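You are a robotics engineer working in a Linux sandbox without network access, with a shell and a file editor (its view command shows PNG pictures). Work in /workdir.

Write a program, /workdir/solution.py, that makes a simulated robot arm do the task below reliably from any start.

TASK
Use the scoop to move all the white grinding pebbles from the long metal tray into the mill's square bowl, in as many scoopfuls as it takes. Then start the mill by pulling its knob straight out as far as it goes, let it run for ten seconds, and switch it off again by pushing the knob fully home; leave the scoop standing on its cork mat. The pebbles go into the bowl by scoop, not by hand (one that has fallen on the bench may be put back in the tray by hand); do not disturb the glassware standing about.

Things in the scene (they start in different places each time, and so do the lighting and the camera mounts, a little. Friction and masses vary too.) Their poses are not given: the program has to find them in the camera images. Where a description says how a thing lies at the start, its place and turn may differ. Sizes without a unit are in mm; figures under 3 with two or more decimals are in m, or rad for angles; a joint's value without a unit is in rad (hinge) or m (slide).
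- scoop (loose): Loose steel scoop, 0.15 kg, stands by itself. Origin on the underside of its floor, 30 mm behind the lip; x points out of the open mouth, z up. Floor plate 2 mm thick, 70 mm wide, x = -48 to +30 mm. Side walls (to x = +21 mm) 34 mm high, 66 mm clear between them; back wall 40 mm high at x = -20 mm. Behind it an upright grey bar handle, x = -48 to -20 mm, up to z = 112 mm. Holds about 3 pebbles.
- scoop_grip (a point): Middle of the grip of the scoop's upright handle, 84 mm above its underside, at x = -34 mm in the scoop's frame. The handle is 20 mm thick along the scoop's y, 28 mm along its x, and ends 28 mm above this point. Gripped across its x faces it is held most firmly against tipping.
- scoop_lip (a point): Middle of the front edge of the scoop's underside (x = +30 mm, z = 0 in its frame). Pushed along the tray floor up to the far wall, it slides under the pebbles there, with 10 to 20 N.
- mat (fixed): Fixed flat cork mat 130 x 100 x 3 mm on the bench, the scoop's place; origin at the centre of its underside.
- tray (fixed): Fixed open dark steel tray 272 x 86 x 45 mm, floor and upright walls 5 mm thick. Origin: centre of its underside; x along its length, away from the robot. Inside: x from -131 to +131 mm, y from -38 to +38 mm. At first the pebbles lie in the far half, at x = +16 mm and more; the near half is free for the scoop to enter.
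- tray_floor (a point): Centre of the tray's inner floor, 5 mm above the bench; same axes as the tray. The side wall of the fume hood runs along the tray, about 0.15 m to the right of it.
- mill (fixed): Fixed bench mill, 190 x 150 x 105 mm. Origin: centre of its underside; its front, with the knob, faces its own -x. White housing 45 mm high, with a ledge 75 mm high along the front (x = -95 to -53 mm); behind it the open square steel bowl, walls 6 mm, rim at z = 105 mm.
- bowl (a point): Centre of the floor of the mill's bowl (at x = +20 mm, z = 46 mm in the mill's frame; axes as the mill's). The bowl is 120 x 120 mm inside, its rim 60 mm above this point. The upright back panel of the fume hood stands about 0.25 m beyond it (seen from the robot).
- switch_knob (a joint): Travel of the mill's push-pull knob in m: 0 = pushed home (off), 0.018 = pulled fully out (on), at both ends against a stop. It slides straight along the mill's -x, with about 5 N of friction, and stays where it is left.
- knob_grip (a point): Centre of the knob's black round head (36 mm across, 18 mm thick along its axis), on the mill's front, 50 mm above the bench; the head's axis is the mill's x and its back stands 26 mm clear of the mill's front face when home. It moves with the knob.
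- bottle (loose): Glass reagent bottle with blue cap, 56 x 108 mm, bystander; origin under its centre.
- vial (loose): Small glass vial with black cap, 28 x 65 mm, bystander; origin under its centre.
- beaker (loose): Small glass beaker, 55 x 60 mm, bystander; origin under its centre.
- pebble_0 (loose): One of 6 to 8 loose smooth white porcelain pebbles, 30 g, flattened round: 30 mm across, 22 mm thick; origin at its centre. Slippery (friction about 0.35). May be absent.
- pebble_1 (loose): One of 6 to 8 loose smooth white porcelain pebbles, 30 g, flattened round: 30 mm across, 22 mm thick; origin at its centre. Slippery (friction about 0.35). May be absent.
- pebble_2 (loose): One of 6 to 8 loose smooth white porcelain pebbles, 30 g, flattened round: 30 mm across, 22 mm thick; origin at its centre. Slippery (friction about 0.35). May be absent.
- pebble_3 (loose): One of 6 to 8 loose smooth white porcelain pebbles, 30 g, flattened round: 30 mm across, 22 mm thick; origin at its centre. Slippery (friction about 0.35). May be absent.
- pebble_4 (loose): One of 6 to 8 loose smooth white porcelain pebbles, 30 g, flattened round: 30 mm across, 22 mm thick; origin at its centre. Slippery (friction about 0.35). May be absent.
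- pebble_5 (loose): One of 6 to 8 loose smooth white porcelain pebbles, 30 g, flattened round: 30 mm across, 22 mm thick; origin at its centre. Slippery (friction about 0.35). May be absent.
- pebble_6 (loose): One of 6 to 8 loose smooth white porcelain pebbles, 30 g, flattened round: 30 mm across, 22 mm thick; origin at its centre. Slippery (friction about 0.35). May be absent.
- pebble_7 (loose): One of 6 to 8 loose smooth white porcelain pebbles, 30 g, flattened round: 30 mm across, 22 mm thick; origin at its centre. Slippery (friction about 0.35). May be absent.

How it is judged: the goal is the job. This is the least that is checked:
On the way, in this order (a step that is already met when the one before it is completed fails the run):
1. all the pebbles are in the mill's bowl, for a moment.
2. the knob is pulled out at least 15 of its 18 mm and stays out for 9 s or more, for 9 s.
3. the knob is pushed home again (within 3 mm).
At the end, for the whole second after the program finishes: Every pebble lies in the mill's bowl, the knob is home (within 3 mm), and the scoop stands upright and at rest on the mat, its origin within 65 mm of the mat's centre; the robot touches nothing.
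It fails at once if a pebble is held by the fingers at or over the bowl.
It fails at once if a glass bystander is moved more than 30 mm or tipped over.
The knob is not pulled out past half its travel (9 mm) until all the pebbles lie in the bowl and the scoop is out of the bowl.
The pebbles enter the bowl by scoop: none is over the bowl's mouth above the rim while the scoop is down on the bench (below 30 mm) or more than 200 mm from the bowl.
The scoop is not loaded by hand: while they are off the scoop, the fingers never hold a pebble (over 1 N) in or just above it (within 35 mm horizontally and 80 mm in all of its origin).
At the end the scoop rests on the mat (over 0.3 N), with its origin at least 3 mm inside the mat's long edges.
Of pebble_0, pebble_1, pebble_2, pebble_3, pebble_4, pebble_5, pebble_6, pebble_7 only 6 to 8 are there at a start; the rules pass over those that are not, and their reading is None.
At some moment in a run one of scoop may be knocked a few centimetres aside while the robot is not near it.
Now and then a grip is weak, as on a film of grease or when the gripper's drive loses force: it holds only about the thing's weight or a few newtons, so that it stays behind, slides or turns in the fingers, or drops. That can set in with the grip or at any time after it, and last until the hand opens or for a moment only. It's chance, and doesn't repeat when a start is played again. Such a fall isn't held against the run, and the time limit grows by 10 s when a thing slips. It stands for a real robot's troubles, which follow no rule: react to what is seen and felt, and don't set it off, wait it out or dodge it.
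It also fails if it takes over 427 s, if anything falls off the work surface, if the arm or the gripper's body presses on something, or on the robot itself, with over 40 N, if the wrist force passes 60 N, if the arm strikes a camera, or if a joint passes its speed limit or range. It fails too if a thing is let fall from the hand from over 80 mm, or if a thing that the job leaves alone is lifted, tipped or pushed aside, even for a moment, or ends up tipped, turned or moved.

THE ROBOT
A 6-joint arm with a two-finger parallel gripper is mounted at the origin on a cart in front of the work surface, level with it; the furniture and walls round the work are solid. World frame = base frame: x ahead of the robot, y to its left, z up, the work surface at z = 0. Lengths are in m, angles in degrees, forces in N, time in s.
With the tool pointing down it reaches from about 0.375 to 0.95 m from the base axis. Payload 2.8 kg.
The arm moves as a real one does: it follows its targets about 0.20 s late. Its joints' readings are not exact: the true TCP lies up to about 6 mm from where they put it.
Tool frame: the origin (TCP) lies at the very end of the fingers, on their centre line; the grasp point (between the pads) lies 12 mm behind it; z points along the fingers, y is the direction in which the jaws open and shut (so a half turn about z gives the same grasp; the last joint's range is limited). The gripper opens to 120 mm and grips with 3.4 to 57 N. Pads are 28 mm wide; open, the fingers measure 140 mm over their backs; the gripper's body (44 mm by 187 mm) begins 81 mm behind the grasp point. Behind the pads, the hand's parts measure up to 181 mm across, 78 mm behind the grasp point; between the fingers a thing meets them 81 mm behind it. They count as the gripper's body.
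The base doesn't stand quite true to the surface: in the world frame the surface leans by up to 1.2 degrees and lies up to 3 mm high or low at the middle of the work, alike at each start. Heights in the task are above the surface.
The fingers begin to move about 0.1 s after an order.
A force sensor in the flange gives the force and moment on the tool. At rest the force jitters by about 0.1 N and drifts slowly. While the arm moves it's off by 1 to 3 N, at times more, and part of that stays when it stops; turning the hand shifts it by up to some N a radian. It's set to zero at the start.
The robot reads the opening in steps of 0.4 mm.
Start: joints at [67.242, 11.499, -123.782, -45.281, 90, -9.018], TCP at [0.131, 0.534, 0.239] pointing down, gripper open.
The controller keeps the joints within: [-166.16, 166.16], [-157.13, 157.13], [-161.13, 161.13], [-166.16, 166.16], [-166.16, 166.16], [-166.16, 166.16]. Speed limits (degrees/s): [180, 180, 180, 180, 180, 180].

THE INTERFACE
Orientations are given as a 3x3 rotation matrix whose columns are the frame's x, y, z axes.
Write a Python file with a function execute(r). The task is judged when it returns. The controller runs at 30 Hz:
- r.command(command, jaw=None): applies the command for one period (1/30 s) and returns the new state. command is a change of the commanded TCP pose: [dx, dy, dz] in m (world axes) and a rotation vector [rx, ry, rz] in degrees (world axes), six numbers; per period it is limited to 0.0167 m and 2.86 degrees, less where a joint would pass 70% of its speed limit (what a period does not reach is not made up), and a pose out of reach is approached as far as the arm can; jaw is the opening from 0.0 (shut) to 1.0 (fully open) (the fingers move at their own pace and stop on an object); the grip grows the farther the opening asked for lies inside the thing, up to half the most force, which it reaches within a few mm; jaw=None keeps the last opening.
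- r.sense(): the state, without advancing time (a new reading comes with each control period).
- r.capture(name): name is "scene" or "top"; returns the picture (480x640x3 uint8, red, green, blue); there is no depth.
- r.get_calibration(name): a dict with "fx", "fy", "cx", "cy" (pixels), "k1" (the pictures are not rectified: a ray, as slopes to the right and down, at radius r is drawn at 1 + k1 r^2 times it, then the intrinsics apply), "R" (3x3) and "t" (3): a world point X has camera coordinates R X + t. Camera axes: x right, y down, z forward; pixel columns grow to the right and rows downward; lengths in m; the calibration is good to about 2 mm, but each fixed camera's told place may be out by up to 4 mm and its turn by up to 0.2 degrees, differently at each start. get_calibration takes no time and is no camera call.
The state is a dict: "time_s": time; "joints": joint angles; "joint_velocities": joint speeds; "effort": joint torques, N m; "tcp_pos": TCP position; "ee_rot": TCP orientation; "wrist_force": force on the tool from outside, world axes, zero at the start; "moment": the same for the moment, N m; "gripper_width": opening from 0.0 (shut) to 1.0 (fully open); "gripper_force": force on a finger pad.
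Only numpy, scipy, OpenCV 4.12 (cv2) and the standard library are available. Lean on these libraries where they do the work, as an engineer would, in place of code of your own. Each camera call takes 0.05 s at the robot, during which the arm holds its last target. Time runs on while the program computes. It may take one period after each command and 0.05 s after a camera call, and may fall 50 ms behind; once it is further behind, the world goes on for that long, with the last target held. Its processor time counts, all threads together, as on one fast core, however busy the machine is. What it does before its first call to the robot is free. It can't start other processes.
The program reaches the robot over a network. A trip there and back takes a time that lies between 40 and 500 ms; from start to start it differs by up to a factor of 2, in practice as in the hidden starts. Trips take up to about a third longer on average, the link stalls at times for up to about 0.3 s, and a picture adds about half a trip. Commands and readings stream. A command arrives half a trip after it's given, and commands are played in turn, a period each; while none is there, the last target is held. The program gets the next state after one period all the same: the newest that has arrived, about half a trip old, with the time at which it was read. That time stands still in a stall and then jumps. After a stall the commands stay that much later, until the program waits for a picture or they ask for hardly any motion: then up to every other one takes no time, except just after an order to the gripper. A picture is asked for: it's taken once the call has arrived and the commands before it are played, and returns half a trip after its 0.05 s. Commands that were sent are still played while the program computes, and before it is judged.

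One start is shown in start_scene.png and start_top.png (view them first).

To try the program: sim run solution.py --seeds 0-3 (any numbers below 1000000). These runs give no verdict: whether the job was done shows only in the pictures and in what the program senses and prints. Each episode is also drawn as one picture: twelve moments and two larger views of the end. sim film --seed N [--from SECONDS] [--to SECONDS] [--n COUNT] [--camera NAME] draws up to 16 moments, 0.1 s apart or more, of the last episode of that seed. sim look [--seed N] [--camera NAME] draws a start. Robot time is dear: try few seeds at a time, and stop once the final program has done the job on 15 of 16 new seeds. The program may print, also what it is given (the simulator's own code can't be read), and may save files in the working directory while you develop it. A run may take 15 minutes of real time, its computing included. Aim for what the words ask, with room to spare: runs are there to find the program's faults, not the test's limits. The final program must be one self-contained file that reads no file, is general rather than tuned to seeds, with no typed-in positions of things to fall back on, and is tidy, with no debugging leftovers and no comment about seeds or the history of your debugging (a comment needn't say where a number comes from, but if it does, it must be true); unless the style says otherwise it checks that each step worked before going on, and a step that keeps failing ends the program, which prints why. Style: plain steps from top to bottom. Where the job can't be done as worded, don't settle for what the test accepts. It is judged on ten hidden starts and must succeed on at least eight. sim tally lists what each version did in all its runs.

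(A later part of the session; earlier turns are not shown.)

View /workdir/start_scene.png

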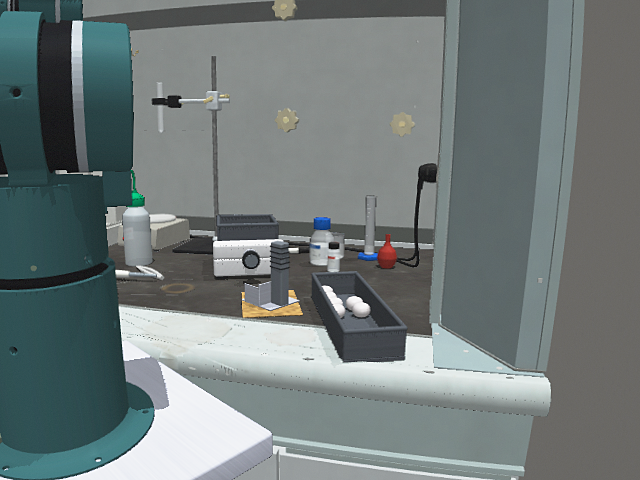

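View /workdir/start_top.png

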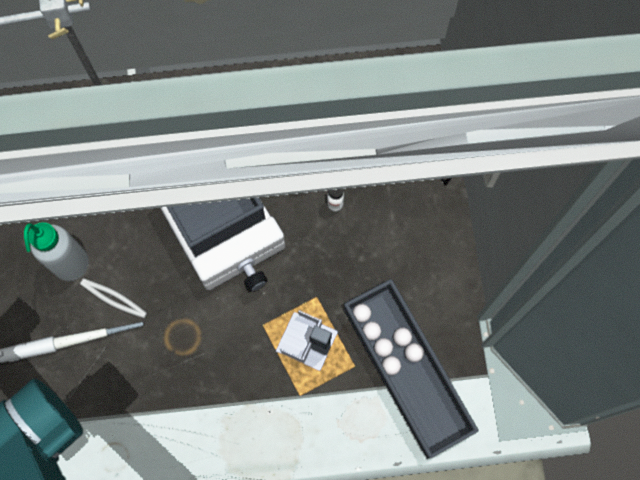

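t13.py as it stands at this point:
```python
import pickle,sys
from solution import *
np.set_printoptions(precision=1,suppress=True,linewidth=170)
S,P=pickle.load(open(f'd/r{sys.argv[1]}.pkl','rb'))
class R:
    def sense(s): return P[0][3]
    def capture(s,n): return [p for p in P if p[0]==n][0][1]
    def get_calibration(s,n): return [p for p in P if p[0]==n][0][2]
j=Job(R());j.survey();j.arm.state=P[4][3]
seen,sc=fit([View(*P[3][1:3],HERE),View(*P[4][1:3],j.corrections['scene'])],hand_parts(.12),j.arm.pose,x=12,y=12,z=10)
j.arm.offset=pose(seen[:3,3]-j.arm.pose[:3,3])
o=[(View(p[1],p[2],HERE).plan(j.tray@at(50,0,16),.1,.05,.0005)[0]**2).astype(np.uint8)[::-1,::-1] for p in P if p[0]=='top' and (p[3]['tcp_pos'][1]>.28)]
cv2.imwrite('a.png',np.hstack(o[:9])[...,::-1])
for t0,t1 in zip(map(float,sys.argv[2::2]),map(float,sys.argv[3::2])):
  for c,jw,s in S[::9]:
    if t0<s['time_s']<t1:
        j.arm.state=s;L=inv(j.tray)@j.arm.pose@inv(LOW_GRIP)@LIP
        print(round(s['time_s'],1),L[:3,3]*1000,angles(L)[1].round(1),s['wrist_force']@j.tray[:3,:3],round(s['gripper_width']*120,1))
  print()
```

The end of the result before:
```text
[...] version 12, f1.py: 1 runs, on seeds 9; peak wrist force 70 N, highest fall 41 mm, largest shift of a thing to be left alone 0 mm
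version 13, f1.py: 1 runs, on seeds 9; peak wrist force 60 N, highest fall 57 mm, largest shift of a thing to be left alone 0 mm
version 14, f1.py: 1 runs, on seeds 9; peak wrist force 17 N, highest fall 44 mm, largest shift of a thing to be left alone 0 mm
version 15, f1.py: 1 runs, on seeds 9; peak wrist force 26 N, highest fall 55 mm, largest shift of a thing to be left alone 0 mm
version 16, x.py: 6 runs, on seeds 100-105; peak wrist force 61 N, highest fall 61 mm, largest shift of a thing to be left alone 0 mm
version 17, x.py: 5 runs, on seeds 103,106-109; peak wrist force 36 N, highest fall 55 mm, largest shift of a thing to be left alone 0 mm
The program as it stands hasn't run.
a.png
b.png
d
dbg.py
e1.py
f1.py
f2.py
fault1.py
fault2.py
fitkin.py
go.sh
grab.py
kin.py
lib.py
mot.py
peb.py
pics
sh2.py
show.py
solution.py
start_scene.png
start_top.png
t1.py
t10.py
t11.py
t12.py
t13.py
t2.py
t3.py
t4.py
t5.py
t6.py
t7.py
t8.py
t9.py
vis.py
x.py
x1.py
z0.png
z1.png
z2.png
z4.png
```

```bash
cd /workdir && sed -n 305,545p solution.py
```

```bash
cd /workdir && python3 t13.py 1f25d3 20 220 | awk '{print}' | grep -v '^$' | awk '{ if ($0 ~ /\[/) print }' | python3 -c "
import sys,re
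for l in sys.stdin:
    v=[float(x) for x in re.findall(r'-?\d+\.?\d*',l)]
    if v[3]<22 and abs(v[2])<15: print(l,end='')
"
```

```text

    def step(self, T):
        turn = Rotation.from_matrix(T[:3, :3] @ self.target[:3, :3].T).as_rotvec(degrees=True)
        self.state = self.robot.command([*(T[:3, 3] - self.target[:3, 3]), *turn], self.jaw / (120 * MM))
        self.target = T
        if not self.watch_grip or self.grips(28 * MM):
            self.last_held = self.state["time_s"]
        elif self.state["time_s"] > self.last_held + 0.15:
            raise Slip(f"the fingers are {self.opening / MM:.0f} mm apart with {self.state['gripper_force']:.0f} N")

    def wait(self, seconds):
        """Hold the target; returns the mean wrist force meanwhile."""
        forces = []
        for _ in range(max(1, round(seconds / PERIOD))):
            self.step(self.target)
            forces.append(self.state["wrist_force"])
        return np.mean(forces, 0)

    def settle(self):
        """Wait in free air until the readings show the arm at rest, and take the wrist force as zero."""
        self.wait(0.6)
        for _ in range(10):
            before, then = self.pose, self.state["time_s"]
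            self.zero = self.wait(0.2)
            if self.state["time_s"] > then + 0.1 and np.linalg.norm(place_in(before, self.pose)) < 0.3:
                return

    def set_jaw(self, opening):
        self.jaw = opening
        self.wait(1.4)

    def move(self, goal, tool=HERE, speed=0.2, spin=45, limit=None, along=None):
        """Take tool (a pose in the hand) straight to goal; returns whether it was stopped on the way.

        It is stopped where the wrist force (or its part along a given direction) passes limit."""
        start = self.target @ tool
        shift, first, turn = goal[:3, 3] - start[:3, 3], angles(start), angles(goal) - angles(start)
        cruise = max(np.linalg.norm(shift) / speed, np.abs(turn).max() / spin, 0.1)
        ramp = np.hanning(5 if speed < 0.03 else 19)
        progress = np.cumsum(np.convolve(np.ones(round(cruise / PERIOD)), ramp))
        progress = np.r_[progress / progress[-1], np.ones(24 if limit else 0)]     # readings come late
        felt = [0.0]
        for s in progress:
            self.step(pose(start[:3, 3] + s * shift, *(first + s * turn)) @ inv(tool))
            force = self.state["wrist_force"] - self.zero
            felt.append(np.linalg.norm(force) if along is None else force @ along)
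            if limit and min(felt[-2:]) > limit:
                self.move(self.pose, speed=0.025)
                return True
        return False

    def go(self, goal, tool=HERE, **pace):
        """Move through free air and come to rest there, making up for any lasting error of the controller."""
        for _ in range(3):
            start, zero = self.target, self.zero
            self.move(goal, tool, **pace)
            self.settle()
            if np.linalg.norm(place_in(self.target, self.pose)) < 1.5:
                return
            if np.linalg.norm(self.zero - zero) > 18:
                self.watch_grip = False
                self.move(start, speed=0.05)
                raise Failure("something is in the arm's way")
            self.target = self.pose
        if np.linalg.norm(place_in(goal, self.pose @ tool)) > 5:
            raise Failure("the arm does not reach a pose that it needs")


# ---------------------------------------------------------------- the job

class Job:
    def __init__(self, robot):
        self.robot = robot
        self.arm = Arm(robot)
        self.parked = self.arm.pose
        self.corrections = {"top": HERE, "scene": HERE}
        self.first_view = None          # from above, before anything is touched
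        self.scene_eye = None           # the scene camera's place
        self.tray = self.mill = self.mat = self.scoop = None
        self.place = None               # where on the mat the scoop is to stand
        self.held = None                # the scoop's pose in the hand
        self.loaded = False             # whether there may be pebbles on the scoop

    def say(self, text):
        print(f"{self.arm.state['time_s']:5.1f} s  {text}")

    def park(self):
        """Take the empty hand up and out of the cameras' way."""
        self.arm.move(at_height(self.arm.target, self.parked[2, 3]), speed=0.15)
        self.arm.go(self.parked, speed=0.3, spin=70)

    # ------------------------------------------------------------ seeing

    def look(self, camera):
        return View(self.robot.capture(camera), self.robot.get_calibration(camera), self.corrections[camera])

    def obstacles(self):
        """What may stand between a camera and the scoop."""
        hand = [(shape, self.arm.pose @ T) for shape, T in hand_parts(self.arm.opening)]
        return [(TRAY, self.tray), (MILL, self.mill), *hand]

    def survey(self):
        """Find the things from above and align the scene camera on them."""
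        top, scene = self.look("top"), self.look("scene")

        def locate(name, parts, level, yaws, least):
            T, score = find(top, parts, WORK_CENTRE, WORK_REACH, 0, level, yaws)
            if score < least:
                raise Failure(f"the {name} cannot be found")
            return T

        self.tray = locate("tray", [(TRAY, HERE)], 45 * MM, np.arange(-10, 110, 2), 0.25)
        self.mill = locate("mill", [(MILL, HERE), (KNOB, KNOB_HOME)], 80 * MM, np.arange(-10, 110, 3), 0.15)
        self.mat = locate("mat", [(MAT, HERE)], 3 * MM, np.arange(-40, 140, 3), 0.45)
        self.find_scoop(top, self.mat)
        things = [(TRAY, self.tray), (MILL, self.mill), (MAT, self.mat), (SCOOP, self.scoop)]
        seen, _ = fit([scene], [(shape, inv(self.tray) @ T) for shape, T in things], self.tray, y=12, z=8)
        self.corrections["scene"] = seen @ inv(self.tray)
        self.first_view, self.scene_eye, self.place = top, scene.eye, self.choose_place()

    def find_scoop(self, top, near):
        """Find the scoop standing near a given pose, or else farther off."""
        for reach in (0.09, 0.2):
            T, score = find(top, [(SCOOP, HERE)], near[:2, 3], reach, 3 * MM, 3 * MM, np.arange(0, 360, 5))
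            if score > 0.27:
                self.scoop = T
                return
        raise Failure("the scoop cannot be found standing")

    def hover(self, goal):
        """Bring the open hand to goal's place and measure there how far it is from where the joints put it.

        Returns whether the scoop still stands where it was last seen."""
        arm = self.arm
        arm.jaw = 120 * MM
        ahead = goal[:2, 3] - self.scene_eye[:2]
        broadside = np.degrees(np.arctan2(ahead[1], ahead[0])) + 90     # to the scene camera
        arm.go(pose(goal[:3, 3], broadside), speed=0.25, spin=70)
        views = [self.look("top"), self.look("scene")]
        seen, score = fit(views, hand_parts(arm.opening), arm.pose, x=12, y=12, z=10)
        if score < 0.2:
            raise Failure("the hand cannot be seen where it should be")
        shift = pose(seen[:3, 3] - arm.pose[:3, 3])
        arm.offset, arm.target = shift @ arm.offset, shift @ arm.target
        seen, score = fit(views, [(SCOOP, HERE)], self.scoop, self.obstacles(), x=20, y=20, yaw=0)
        return score > 0.1 and np.linalg.norm(place_in(self.scoop, seen)) < 6 and turn_between(self.scoop, seen) < 7

    def check_hold(self, pixels=5):
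        """See that the scoop has not slid or rolled in the low grip; returns its pose in the hand."""
        view, parts, hand = self.look("scene"), [(SCOOP, inv(LOW_GRIP))], self.arm.pose
        expected = hand @ self.held @ LOW_GRIP
        near = fit([view], parts, expected, self.obstacles(), y=4, z=2)
        far = fit([view], parts, expected @ at(z=-16), self.obstacles(), y=8, z=30, roll=12)
        seen, score = far if far[1] > 1.4 * near[1] else near
        if score < 0.15:
            raise Slip("the scoop is not seen in the fingers")
        held = inv(hand) @ seen @ inv(LOW_GRIP)
        should, does = (view.project(apply(hand @ T, SCOOP.points)) for T in (inv(LOW_GRIP), held))
        if np.linalg.norm(does - should, axis=1).max() > pixels:
            self.held = held
            raise Slip("the scoop has shifted in the fingers")
        return held

    def pebbles_in_tray(self, top):
        return find_pebbles(top, self.tray @ at(z=16), 124 * MM, 31 * MM, 0.5)

    def tray_is_bare(self, top):
        """Whether the whole floor shows dark: no pebble on it and no part of the hood in the way."""
        grey = top.plan(self.tray @ at(z=16), 130 * MM, 32 * MM, 2 * MM)[0].min(2)
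        return np.count_nonzero(grey > min(12, 1.35 * np.median(grey))) < 10

    def pebble_on_scoop(self, top):
        """Lit patches of the scoop's floor can look round too, but steel is bluer than porcelain."""
        porcelain = warmth(self.first_view, self.pebbles_in_tray(self.first_view))
        discs = find_pebbles(top, self.scoop @ at(12, 0, 13), 20 * MM, 24 * MM, 0.55)
        return any(warmth(top, [p]) > porcelain - 0.2 for p in discs)

    def discs_on_bench(self, top, least):
        """Pale discs outside the tray and the mill: fallen pebbles, but also the vial's shoulder."""
        centres = find_pebbles(top, pose((*WORK_CENTRE, 11 * MM)), WORK_REACH, WORK_REACH + 0.08, least)
        return [p for p in centres if MILL_ROOM.gap(self.mill, [p]) > 8 * MM
                and (np.abs(apply(inv(self.tray), p)[:2]) > (140 * MM, 47 * MM)).any()]

    def fallen_pebbles(self, top):
        old = self.discs_on_bench(self.first_view, 0.55)
        return [p for p in self.discs_on_bench(top, 0.7)
                if SCOOP.gap(self.scoop, [p]) > 12 * MM and all(np.linalg.norm(p - q) > 8 * MM for q in old)]

    def knob_out(self, top):
        """How many mm the knob has moved out since the first picture."""
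        knob = self.mill @ KNOB_HOME @ at(z=8)
        head = self.first_view.plan(knob @ at(6), 16 * MM, 16 * MM, MM / 2)[0]
        strip = top.plan(knob @ at(-3), 28 * MM, 16 * MM, MM / 2)[0]
        return 21 - np.argmax(cv2.matchTemplate(strip, head, cv2.TM_CCOEFF_NORMED)) / 2

    # ------------------------------------------------------------ handling the scoop

    def grip_scoop(self, grip):
        """Try to grip the standing scoop; if that fails, park and find it again."""
        arm = self.arm
        if self.hover(self.scoop @ at(-34, 0, 136)):
            arm.jaw = 64 * MM
            arm.move(self.scoop @ at(-34, 0, 136), spin=70)
            arm.go(self.scoop @ at(-34, 0, 120))
            if not (arm.move(self.scoop @ at(-34, 0, 108), speed=0.006, limit=6)
                    or arm.move(self.scoop @ grip, speed=0.04, limit=12)):
                arm.set_jaw(0)
                if arm.grips(28 * MM):
                    self.held, arm.watch_grip = inv(grip), True
                    return True
                arm.set_jaw(64 * MM)
        self.say("the scoop has moved or is not gripped well")
        self.park()
        self.find_scoop(self.look("top"), self.scoop)
        return False

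    def take_scoop(self):
        """Get the scoop into the low grip and lift it, first moving it from the mill if it stands too near."""
        for _ in range(4):
            fingers = [apply(self.scoop @ LOW_GRIP @ T, FINGER.points) for _, T in hand_parts(64 * MM)[1:]]
            if MILL_ROOM.gap(self.mill, np.vstack([apply(self.scoop, SCOOP.points), *fingers])) < 6 * MM:
                self.slide_scoop_to_place()
            elif self.grip_scoop(LOW_GRIP):
                self.lift_scoop()
                return
        raise Failure("the scoop cannot be gripped")

    def lift_scoop(self):
        """Raise the scoop to carrying height, leaning it back first if it is loaded."""
        arm, tool = self.arm, self.held @ HEEL
        heel = arm.target @ tool
        if self.loaded:
            heel = pose(heel[:3, 3], angles(heel)[0]) @ at(-10, 0, 3, pitch=CARRY_PITCH)
            arm.move(heel, tool, spin=12)
        arm.go(at_height(heel, heel[2, 3] + 35 * MM), tool, speed=0.05)
        self.check_hold()
        arm.move(at_height(heel, CARRY_HEIGHT), tool, speed=0.12)

    def travel(self, goal):
        """Take the scoop at carrying height to above goal."""
        arm, tool = self.arm, self.held @ HEEL
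```

```text
34.2 [-3.5  0.4 20.7] 2.0 [ 0.5  1.9 -0.4] 28.0
34.5 [-3.7  1.3 12.5] 2.0 [ 1.1  2.4 -0.7] 28.0
34.8 [-3.8  1.7  9.5] 2.0 [0.8 2.2 0. ] 28.0
35.1 [-3.6  0.9  9.6] 2.0 [ 0.6  1.8 -0.4] 28.0
35.4 [-3.5  0.3  9.8] 2.0 [ 0.9  2.4 -0.9] 28.0
35.6 [-3.5  0.3  9.3] 2.0 [ 0.3  2.5 -0.5] 28.0
35.9 [-3.5  0.3  8.2] 2.0 [ 0.2  2.5 -0.4] 28.0
36.3 [-3.5  0.3  6.9] 2.0 [ 0.2  1.8 -0.6] 28.0
36.6 [-3.5  0.3  5.7] 2.0 [ 0.3  1.6 -0.3] 28.0
36.9 [-3.3 -0.3  4.9] 2.0 [0.  2.7 1.7] 28.0
37.2 [-2.9 -1.4  4.7] 1.9 [-1.2  4.6 10.4] 28.0
37.5 [-2.8 -1.6  4.2] 1.8 [-3.1  8.6 18.1] 28.0
37.8 [-2.7 -1.6  4.3] 1.8 [-1.4  6.2 11.5] 28.0
38.1 [-3.2 -0.7  8.2] 2.0 [ 0.6  2.  -1. ] 28.0
38.4 [-2.9 -0.5  8.4] 2.0 [-0.   2.4 -1.3] 28.0
38.7 [0.9 0.3 7.1] 2.0 [-0.1  2.3 -1.7] 28.0
39.0 [2.3 0.8 5.1] 2.0 [-0.1  1.6 -1. ] 28.0
39.3 [3.4 0.3 5.3] 2.0 [ 0.6  2.1 -1.2] 28.0
39.6 [ 7.1 -0.9  6.1] 2.0 [ 0.6  3.2 -0.9] 28.0
39.9 [10.3  0.1  5.2] 2.0 [ 0.4  1.9 -0.7] 28.0
40.1 [13.4  0.6  4.7] 2.0 [-0.3  2.5 -1.2] 28.0
40.5 [17.3  0.6  4.5] 2.1 [-0.8  2.   0.8] 28.0
40.8 [20.7  0.6  4.5] 2.1 [-1.2  1.7 -0.2] 28.0
41.1 [24.2  0.7  4.9] 2.1 [-0.7  2.1 -1.4] 28.0
41.4 [28.3  0.4  5.2] 2.0 [-0.4  1.7 -2.2] 28.0
41.7 [31.7  0.4  5.2] 2.1 [-1.3  2.  -1.3] 28.0
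42.0 [35.6  0.4  5.3] 2.0 [-0.4  2.6 -2.2] 28.0
42.3 [39.3  0.3  5.3] 2.0 [-0.8  2.4 -1.8] 28.0
42.6 [42.6  0.8  5. ] 2.0 [-1.2  3.6 -1.4] 28.0
42.9 [45.7  1.3  4.7] 2.1 [-2.2  5.2 -1.4] 28.0
43.1 [46.3  1.1  4.8] 2.1 [-3.2  6.1 -0.6] 28.0
43.5 [46.3  1.1  4.8] 2.1 [-3.2  6.2 -0.6] 28.0
43.8 [46.4  1.1  4.8] 2.1 [-3.5  6.4 -0.7] 28.0
44.0 [47.4  1.6  4.5] 2.1 [-4.3  6.8 -0.6] 28.0
44.4 [48.9  1.9  4.4] 2.2 [-5.2  9.2  3.3] 28.0
44.7 [50.3  2.3  4.3] 2.2 [-7.7 11.5  6.7] 28.0
45.0 [51.4  2.5  4.2] 2.3 [-9.7 13.1 10.1] 28.0
45.3 [52.   2.3  4.2] 2.5 [-13.   13.8  12. ] 28.0
45.6 [52.7  2.   4.2] 2.6 [-15.3  14.8  13.4] 28.0
45.9 [52.8  2.   4.2] 2.7 [-13.9  14.5  12.7] 28.0
46.2 [52.7  2.1  4.2] 2.7 [-13.2  13.7  11.4] 28.0
46.5 [52.5  2.   4.3] 2.4 [-8.  12.9  7.3] 28.0
46.8 [52.3  1.9  4.4] 2.2 [-6.3 12.1  5.6] 28.0
47.1 [51.4  2.   5.7] 1.4 [-4.7  9.  -2. ] 28.0
47.4 [53.5 -2.4 14.8] -2.2 [ 0.9  6.  -1.8] 28.0
47.6 [47.8 -2.1 17. ] -4.9 [ 0.8  2.6 -1. ] 28.0
48.0 [44.3 -0.4 21.8] -9.0 [ 0.9  2.6 -1.5] 28.0
78.7 [23.5  0.3 20.1] 2.0 [ 0.4  1.6 -0.2] 28.0
79.0 [23.3  1.  12.5] 2.0 [ 0.4  2.3 -0.6] 28.0
79.3 [23.3  1.2 10.1] 2.0 [ 0.9  1.7 -0.2] 28.0
79.5 [23.6  0.1 10.4] 2.0 [ 0.3  2.2 -0.8] 28.0
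79.8 [23.6 -0.  10.4] 2.0 [ 0.7  1.9 -0.8] 28.0
80.2 [23.6 -0.   9.7] 2.0 [ 0.3  2.1 -0.9] 28.0
80.4 [23.6  0.1  8.6] 2.0 [ 0.5  1.8 -0.6] 28.0
80.8 [23.7 -0.4  7.4] 2.0 [ 0.6  2.4 -0.8] 28.0
81.1 [23.7 -0.1  6.1] 2.0 [ 0.2  2.1 -0.9] 28.0
81.4 [23.6  0.1  4.8] 2.0 [ 0.9  1.8 -0.5] 28.0
81.7 [24.1 -1.   4.5] 1.9 [0.2 2.7 3.7] 28.0
81.9 [24.4 -1.9  4.2] 1.9 [-1.2  4.6 10.4] 28.0
82.2 [24.5 -2.   4.1] 1.8 [-3.7  9.1 17.9] 28.0
82.6 [23.9 -1.1  4.6] 2.0 [0.4 0.8 0.4] 28.0
82.8 [23.9 -1.   8.1] 2.0 [ 1.1  2.1 -1.2] 28.0
83.2 [25.9 -0.7  8.2] 2.0 [ 1.1  2.4 -0.7] 28.0
83.5 [28.8  0.4  5.2] 2.0 [-0.3  1.2 -0.4] 28.0
83.8 [29.3  0.2  4.7] 2.0 [0.2 1.9 0.6] 28.0
84.1 [32.  -0.6  5.2] 2.0 [ 0.8  1.4 -0.4] 28.0
84.4 [35.8 -1.2  5.5] 2.0 [ 1.   2.4 -0.4] 28.0
84.7 [38.8 -0.3  4.8] 2.0 [ 0.3  2.4 -1. ] 28.0
85.0 [42.3 -0.1  4.5] 2.1 [-0.3  1.7 -0.7] 28.0
85.2 [45.7 -0.   4.4] 2.1 [0.4 1.4 0. ] 28.0
85.5 [46.7  0.   4.4] 2.0 [-0.6  2.  -0.1] 28.0
85.9 [46.9  0.1  4.4] 2.0 [-0.8  1.9 -0. ] 28.0
86.1 [46.9  0.1  4.4] 2.0 [-0.9  1.9  0.3] 28.0
86.5 [48.   0.   4.4] 2.1 [-2.2  1.8  0.9] 28.0
86.7 [50.1  0.4  4.6] 2.0 [-0.7  2.3 -1.9] 28.0
87.1 [52.2 -0.   5. ] 1.9 [ 0.4  2.4 -0.8] 28.0
87.4 [53.9 -0.1  5. ] 1.9 [-0.2  1.9 -2.3] 28.0
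87.7 [55.7 -0.1  5. ] 1.9 [ 0.4  1.4 -0.8] 28.0
88.0 [57.1 -0.1  4.9] 2.0 [-0.1  2.  -1.3] 28.0
88.2 [58.5 -0.2  4.8] 2.1 [-0.6  1.4 -1.1] 28.0
88.6 [60.  -0.6  4.8] 2.1 [-2.1  0.8 -1.1] 28.0
88.9 [61.3 -1.   4.8] 2.2 [-3.  -0.  -1.3] 28.0
89.2 [63.6 -1.   5. ] 2.1 [-3.2 -0.9 -1.3] 28.0
89.4 [66.9 -0.1  5.2] 1.9 [-1.3 -0.9 -1.8] 28.0
89.8 [68.8  0.6  4.9] 1.9 [-0.5  0.1 -1.5] 28.0
90.1 [70.2  0.6  4.8] 1.9 [-0.3  1.5 -1.7] 28.0
90.3 [71.5  0.2  4.9] 2.0 [ 0.2  1.8 -1.1] 28.0
90.7 [72.  -0.1  4.9] 2.0 [ 0.   1.3 -1.5] 28.0
91.0 [72.  -0.2  5. ] 2.0 [-0.1  1.4 -1.5] 28.0
91.3 [72.  -0.2  5. ] 2.0 [-0.3  1.4 -1.7] 28.0
91.6 [72.  -0.2  5. ] 2.0 [-0.2  1.2 -1.6] 28.0
91.8 [71.5 -0.5  5. ] 2.0 [-0.4  1.4 -2. ] 28.0
92.2 [69.  -0.6  5.2] 2.0 [ 0.3  2.  -1.2] 28.0
92.5 [68.5 -2.2 10.7] -0.2 [ 0.4  2.  -2.2] 28.0
92.7 [66.7 -0.8 13.3] -3.3 [ 0.6  1.7 -1.9] 28.0
93.1 [64.6 -0.4 18.4] -7.1 [ 0.6  2.3 -2.5] 28.0
124.2 [44.6  0.1 19.3] 2.0 [0.5 2.7 0.2] 28.0
124.5 [44.3  0.8 11.9] 2.0 [ 1.4  2.2 -1.3] 28.0
124.8 [44.3  0.9 10. ] 2.0 [ 0.4  2.  -0.2] 28.0
125.1 [44.3  0.9  9.9] 2.0 [ 0.1  1.7 -0.5] 28.0
125.4 [44.5  0.2  9.9] 2.0 [ 0.3  2.3 -1.1] 28.0
125.7 [44.6 -0.1  9. ] 2.0 [ 0.6  2.4 -0.3] 28.0
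126.0 [44.7 -0.1  7.8] 2.0 [ 0.1  2.7 -0.3] 28.0
126.3 [44.7 -0.1  6.6] 2.0 [-0.   1.9 -0.3] 28.0
126.6 [44.7 -0.1  5.5] 2.0 [ 0.6  1.8 -0.3] 28.0
126.9 [44.8 -0.4  4.4] 2.0 [0.4 1.9 1. ] 28.0
127.2 [45.3 -1.4  4.1] 1.9 [-0.4  3.9  7.9] 28.0
127.5 [45.6 -2.1  3.9] 1.8 [-3.   7.9 15.9] 28.0
127.8 [45.6 -2.1  3.9] 1.8 [-3.3  8.1 15.7] 28.0
128.1 [45.  -1.1  7.3] 2.0 [ 0.3  2.5 -0.6] 28.0
128.4 [44.9 -1.1  7.7] 2.0 [ 0.   2.1 -1.5] 28.0
128.7 [48.8 -0.8  6.8] 2.0 [-0.4  2.7 -0.4] 28.0
129.0 [50.1  0.4  4.5] 2.1 [ 0.2  1.9 -0.2] 28.0
129.3 [51.6  0.1  4.6] 2.0 [ 0.3  1.8 -0.8] 28.0
129.5 [53.9 -0.8  5.2] 2.0 [-0.5  2.  -1.1] 28.0
129.9 [58.  -0.6  5. ] 2.0 [-0.1  2.6 -0.8] 28.0
130.2 [60.8 -0.4  4.7] 2.0 [-0.6  1.9 -1. ] 28.0
130.5 [64.6 -0.2  4.7] 2.0 [ 0.4  1.7 -1.7] 28.0
130.8 [68.2 -0.2  4.7] 2.0 [-0.7  2.6 -1.5] 28.0
131.1 [72.  -0.1  4.7] 2.0 [-0.6  1.6 -1.6] 28.0
131.4 [75.5 -0.2  4.8] 2.0 [-0.2  2.7 -2.1] 28.0
131.7 [77.  -0.2  4.8] 2.0 [ 0.3  1.9 -1.4] 28.0
132.0 [77.  -0.3  4.8] 2.0 [ 0.1  1.6 -1.4] 28.0
132.3 [77.  -0.3  4.8] 2.0 [-0.1  1.4 -1.4] 28.0
132.6 [77.9 -0.3  4.7] 2.1 [ 0.1  1.7 -2. ] 28.0
132.9 [80.3 -0.2  4.9] 2.0 [-0.6  2.9 -2.4] 28.0
133.2 [81.9 -0.1  4.8] 2.0 [-0.7  2.1 -2.1] 28.0
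133.5 [83.6 -0.1  4.6] 2.0 [-0.9  2.4 -1.4] 28.0
133.8 [84.5 -0.2  4.3] 2.2 [-3.4  2.4 -0.3] 28.0
134.1 [85.5 -0.3  4.2] 2.3 [-6.5  3.   1.1] 28.0
134.4 [86.2 -0.6  4.1] 2.4 [-9.6  3.4  3.4] 28.0
134.7 [86.8 -1.1  4. ] 2.6 [-12.2   4.7   5.1] 28.0
135.0 [87.2 -1.4  3.9] 2.8 [-16.9   5.3   9.5] 28.0
135.3 [87.3 -1.9  3.9] 3.0 [-20.9   6.9  13.4] 28.0
135.6 [87.3 -2.   3.8] 3.1 [-20.1   8.2  14.4] 28.0
135.9 [87.1 -2.2  3.8] 3.2 [-15.5   6.7  10.6] 28.0
136.2 [87.  -2.   3.9] 2.9 [-9.2  4.   6.4] 28.0
136.5 [86.7 -1.4  4.2] 2.3 [-5.3  1.1 -1.6] 28.0
136.8 [86.7 -1.3  5.2] 1.8 [-4.7  0.4 -3.4] 28.0
137.1 [86.1 -0.   9.3] -1.0 [ 0.3  1.9 -2.3] 28.0
137.4 [81.9 -0.4 14.3] -4.5 [ 0.5  2.  -2.4] 28.0
137.7 [79.7 -0.5 19.5] -7.9 [ 0.3  1.4 -1.4] 28.0
168.7 [49.   0.  17.8] 2.0 [ 0.1  1.6 -0.5] 28.0
169.0 [48.7  0.9 11.1] 2.0 [ 0.8  1.4 -0.6] 28.0
169.3 [48.8  0.7 10.1] 2.0 [ 0.4  1.4 -0.6] 28.0
169.6 [48.8  0.8 10. ] 2.0 [ 0.7  1.7 -0.5] 28.0
169.9 [48.8  0.8  9.9] 2.0 [ 0.9  1.4 -0.1] 28.0
170.2 [49.1 -0.1  9.3] 2.0 [ 0.5  1.4 -0. ] 28.0
170.5 [49.1 -0.1  8.1] 2.0 [1.  3.  0.6] 28.0
170.8 [49.1 -0.2  6.9] 2.0 [ 0.8  2.  -0.3] 28.0
171.1 [49.1 -0.1  5.7] 2.0 [ 0.6  2.  -0.7] 28.0
171.4 [49.1 -0.2  4.6] 2.0 [ 0.3  2.2 -0.7] 28.0
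171.7 [49.6 -1.1  4.2] 1.9 [-0.3  3.4  5.2] 28.0
172.0 [50.1 -2.1  4. ] 1.8 [-1.4  4.6 11. ] 28.0
172.3 [50.1 -2.2  3.9] 1.8 [-3.4  7.8 15.3] 28.0
172.6 [49.3 -0.6  4.5] 2.0 [ 0.2  1.8 -1. ] 28.0
172.8 [49.4 -1.1  7.7] 2.0 [ 0.4  2.2 -0.6] 28.0
173.2 [52.6 -1.4  8.2] 1.9 [ 0.4  1.3 -0.1] 28.0
173.5 [54.5  0.4  4.6] 2.1 [ 0.   1.5 -1.6] 28.0
173.8 [54.9  0.2  4.4] 2.0 [-0.2  2.1  0.2] 28.0
174.1 [58.4 -0.8  5.1] 2.0 [-0.2  1.8 -0.7] 28.0
174.4 [62.  -0.9  5.1] 2.0 [ 0.1  2.  -1.1] 28.0
174.7 [65.5 -0.3  4.8] 2.0 [-0.1  2.4 -0.6] 28.0
175.0 [69.  -0.2  4.7] 2.0 [-0.1  2.2 -0.8] 28.0
175.3 [72.6 -0.2  4.7] 2.0 [-0.1  2.2 -0.2] 28.0
175.6 [75.9 -0.3  4.7] 2.0 [-0.1  1.5 -0.4] 28.0
175.9 [77.  -0.2  4.8] 2.0 [ 0.   1.4 -0.9] 28.0
176.2 [77.1 -0.2  4.8] 2.0 [-0.   2.  -0.8] 28.0
176.4 [77.1 -0.3  4.8] 2.0 [ 0.2  2.1 -1. ] 28.0
176.8 [77.9  0.1  4.3] 2.0 [ 0.3  2.3 -1.4] 28.0
177.0 [78.6  0.   4.4] 2.0 [-0.5  2.3 -1.4] 28.0
177.4 [80.6  0.   4.4] 2.0 [-0.2  1.2 -1.1] 28.0
177.7 [82.3 -0.1  4.5] 2.0 [-0.3  0.9 -1.5] 28.0
178.0 [83.9 -0.2  4.5] 2.0 [-0.9  2.3 -1.7] 28.0
178.3 [85.3 -0.5  4.4] 2.1 [-1.4  1.5 -1.2] 28.0
178.6 [86.8 -0.7  4.5] 2.2 [-3.1  0.6 -1.8] 28.0
178.9 [87.8 -0.9  4.4] 2.3 [-6.4  0.1 -1. ] 28.0
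179.1 [88.3 -1.   4.1] 2.4 [-8.9  1.  -1.1] 28.0
179.5 [88.9 -1.4  4. ] 2.6 [-12.4   1.4   2.9] 28.0
179.8 [89.1 -1.6  3.9] 2.8 [-17.2   3.2   7.5] 28.0
180.1 [89.3 -2.   3.8] 3.1 [-21.4   5.9  12.6] 28.0
180.4 [89.8 -2.5  3.8] 3.3 [-23.2   6.2  15.4] 28.0
180.7 [89.7 -2.5  3.7] 3.3 [-19.3   7.   13.8] 28.0
181.0 [89.6 -2.5  3.7] 3.2 [-15.1   7.4  10.8] 28.0
181.3 [89.1 -1.8  4. ] 2.6 [-5.4 -0.6 -1.3] 28.0
181.6 [88.9 -1.6  4.6] 2.2 [-5.  -1.1 -2.6] 28.0
181.9 [90.3 -2.   8.9] 0.1 [-2.4 -0.8 -2.1] 28.0
182.2 [86.6  0.6 12. ] -3.0 [ 1.4  2.2 -1.5] 28.0
182.5 [82.7 -0.3 17.6] -6.7 [ 0.7  2.3 -1.6] 28.0
213.1 [52.2 -0.6 20.6] 2.0 [ 0.2  1.7 -0.6] 28.0
213.4 [51.9  0.2 13.9] 2.0 [ 0.3  1.4 -0.7] 28.0
213.7 [51.7  0.6  9.9] 2.0 [ 0.8  2.7 -0.6] 28.0
214.0 [51.8  0.5  9.9] 2.0 [0.6 2.4 0. ] 28.0
214.3 [51.9  0.3  9.8] 2.0 [ 0.5  2.8 -0.1] 28.0
214.6 [52.1 -0.4  8.9] 2.0 [0.3 1.9 0. ] 28.0
214.9 [52.1 -0.5  7.8] 2.0 [ 0.6  2.1 -0.2] 28.0
215.2 [52.1 -0.5  6.6] 2.0 [ 0.1  2.4 -0.2] 28.0
215.5 [52.1 -0.5  5.3] 2.0 [ 0.3  2.3 -0.5] 28.0
215.8 [52.2 -0.7  4.4] 2.0 [0.6 1.7 0.5] 28.0
216.1 [52.8 -1.7  4.1] 1.9 [-1.   3.7  7.4] 28.0
216.4 [53.1 -2.2  3.8] 1.8 [-4.1  9.  17. ] 28.0
216.7 [53.1 -2.2  3.8] 1.8 [-4.2  9.5 18.2] 28.0
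217.0 [52.2 -0.9  5.8] 2.0 [-0.5  2.4 -1.1] 28.0
217.3 [52.4 -1.2  7.6] 2.0 [-0.3  2.4 -0.8] 28.0
217.6 [56.3 -1.5  7.5] 2.0 [ 0.6  2.1 -0.1] 28.0
217.9 [57.6  0.1  4.4] 2.1 [-0.8  1.4  0.3] 28.0
218.2 [58.7 -0.2  4.3] 2.0 [-0.   1.5  0.5] 28.0
218.5 [62.3 -1.3  5.2] 2.0 [-0.8  1.7 -0.5] 28.0
218.8 [65.7 -1.2  5.1] 2.0 [-0.4  2.9 -0.2] 28.0
219.1 [69.  -0.7  4.7] 2.0 [-1.5  2.  -0.8] 28.0
219.4 [72.8 -0.5  4.7] 2.0 [-0.3  2.  -1. ] 28.0
219.7 [76.2 -0.6  4.8] 2.0 [-0.7  2.  -1.3] 28.0
```

View /workdir/a.png

```bash
cd /workdir && python3 -c "import mujoco; print(mujoco.__version__)"; python3 -c "import pybullet"; pip list 2>/dev/null | head -40; ls -t d/r*.pkl | head -14; sim --help
```

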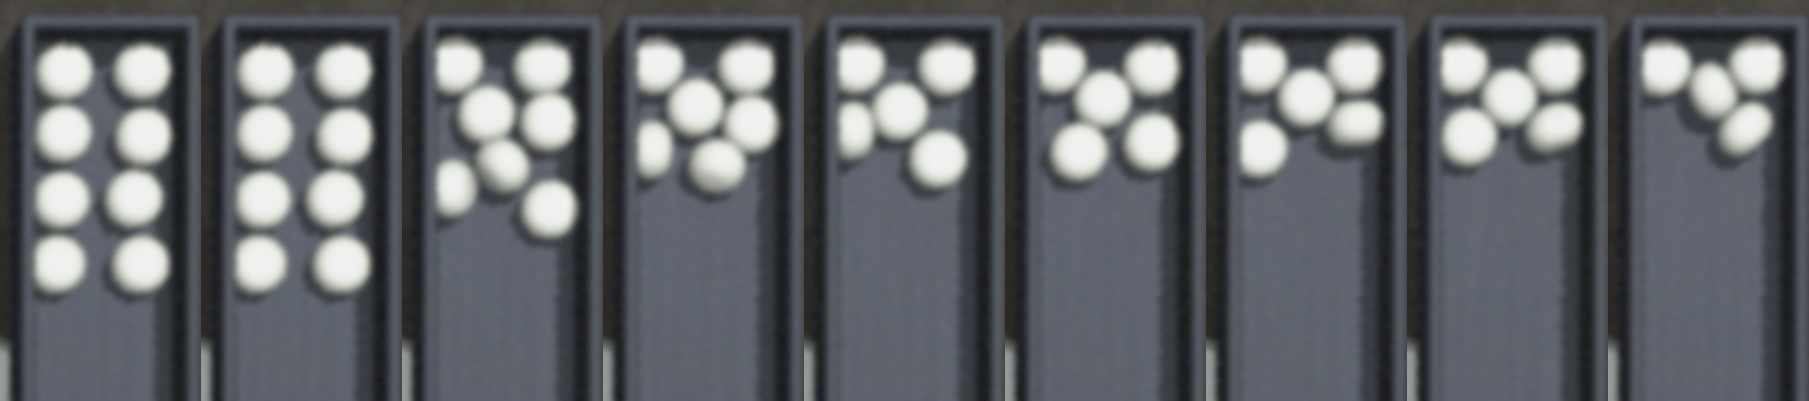

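```text
3.10.0
d/r1f25d3.pkl
d/rdbafc5.pkl
d/rec20e4.pkl
d/re59d13.pkl
d/rcfdca8.pkl
d/r742c5a.pkl
d/r17c2a1.pkl
d/rcc5187.pkl
d/rf5cc2d.pkl
d/rd43a35.pkl
d/r4ed0ef.pkl
d/r2b7820.pkl
d/rd34838.pkl
d/r35ae4b.pkl
usage: sim [-h] {run,look,film,tally} ...

positional arguments:
  {run,look,film,tally}

options:
  -h, --help            show this help message and exit
Traceback (most recent call last):
  File "<string>", line 1, in <module>
    import pybullet
ModuleNotFoundError: No module named 'pybullet'
```

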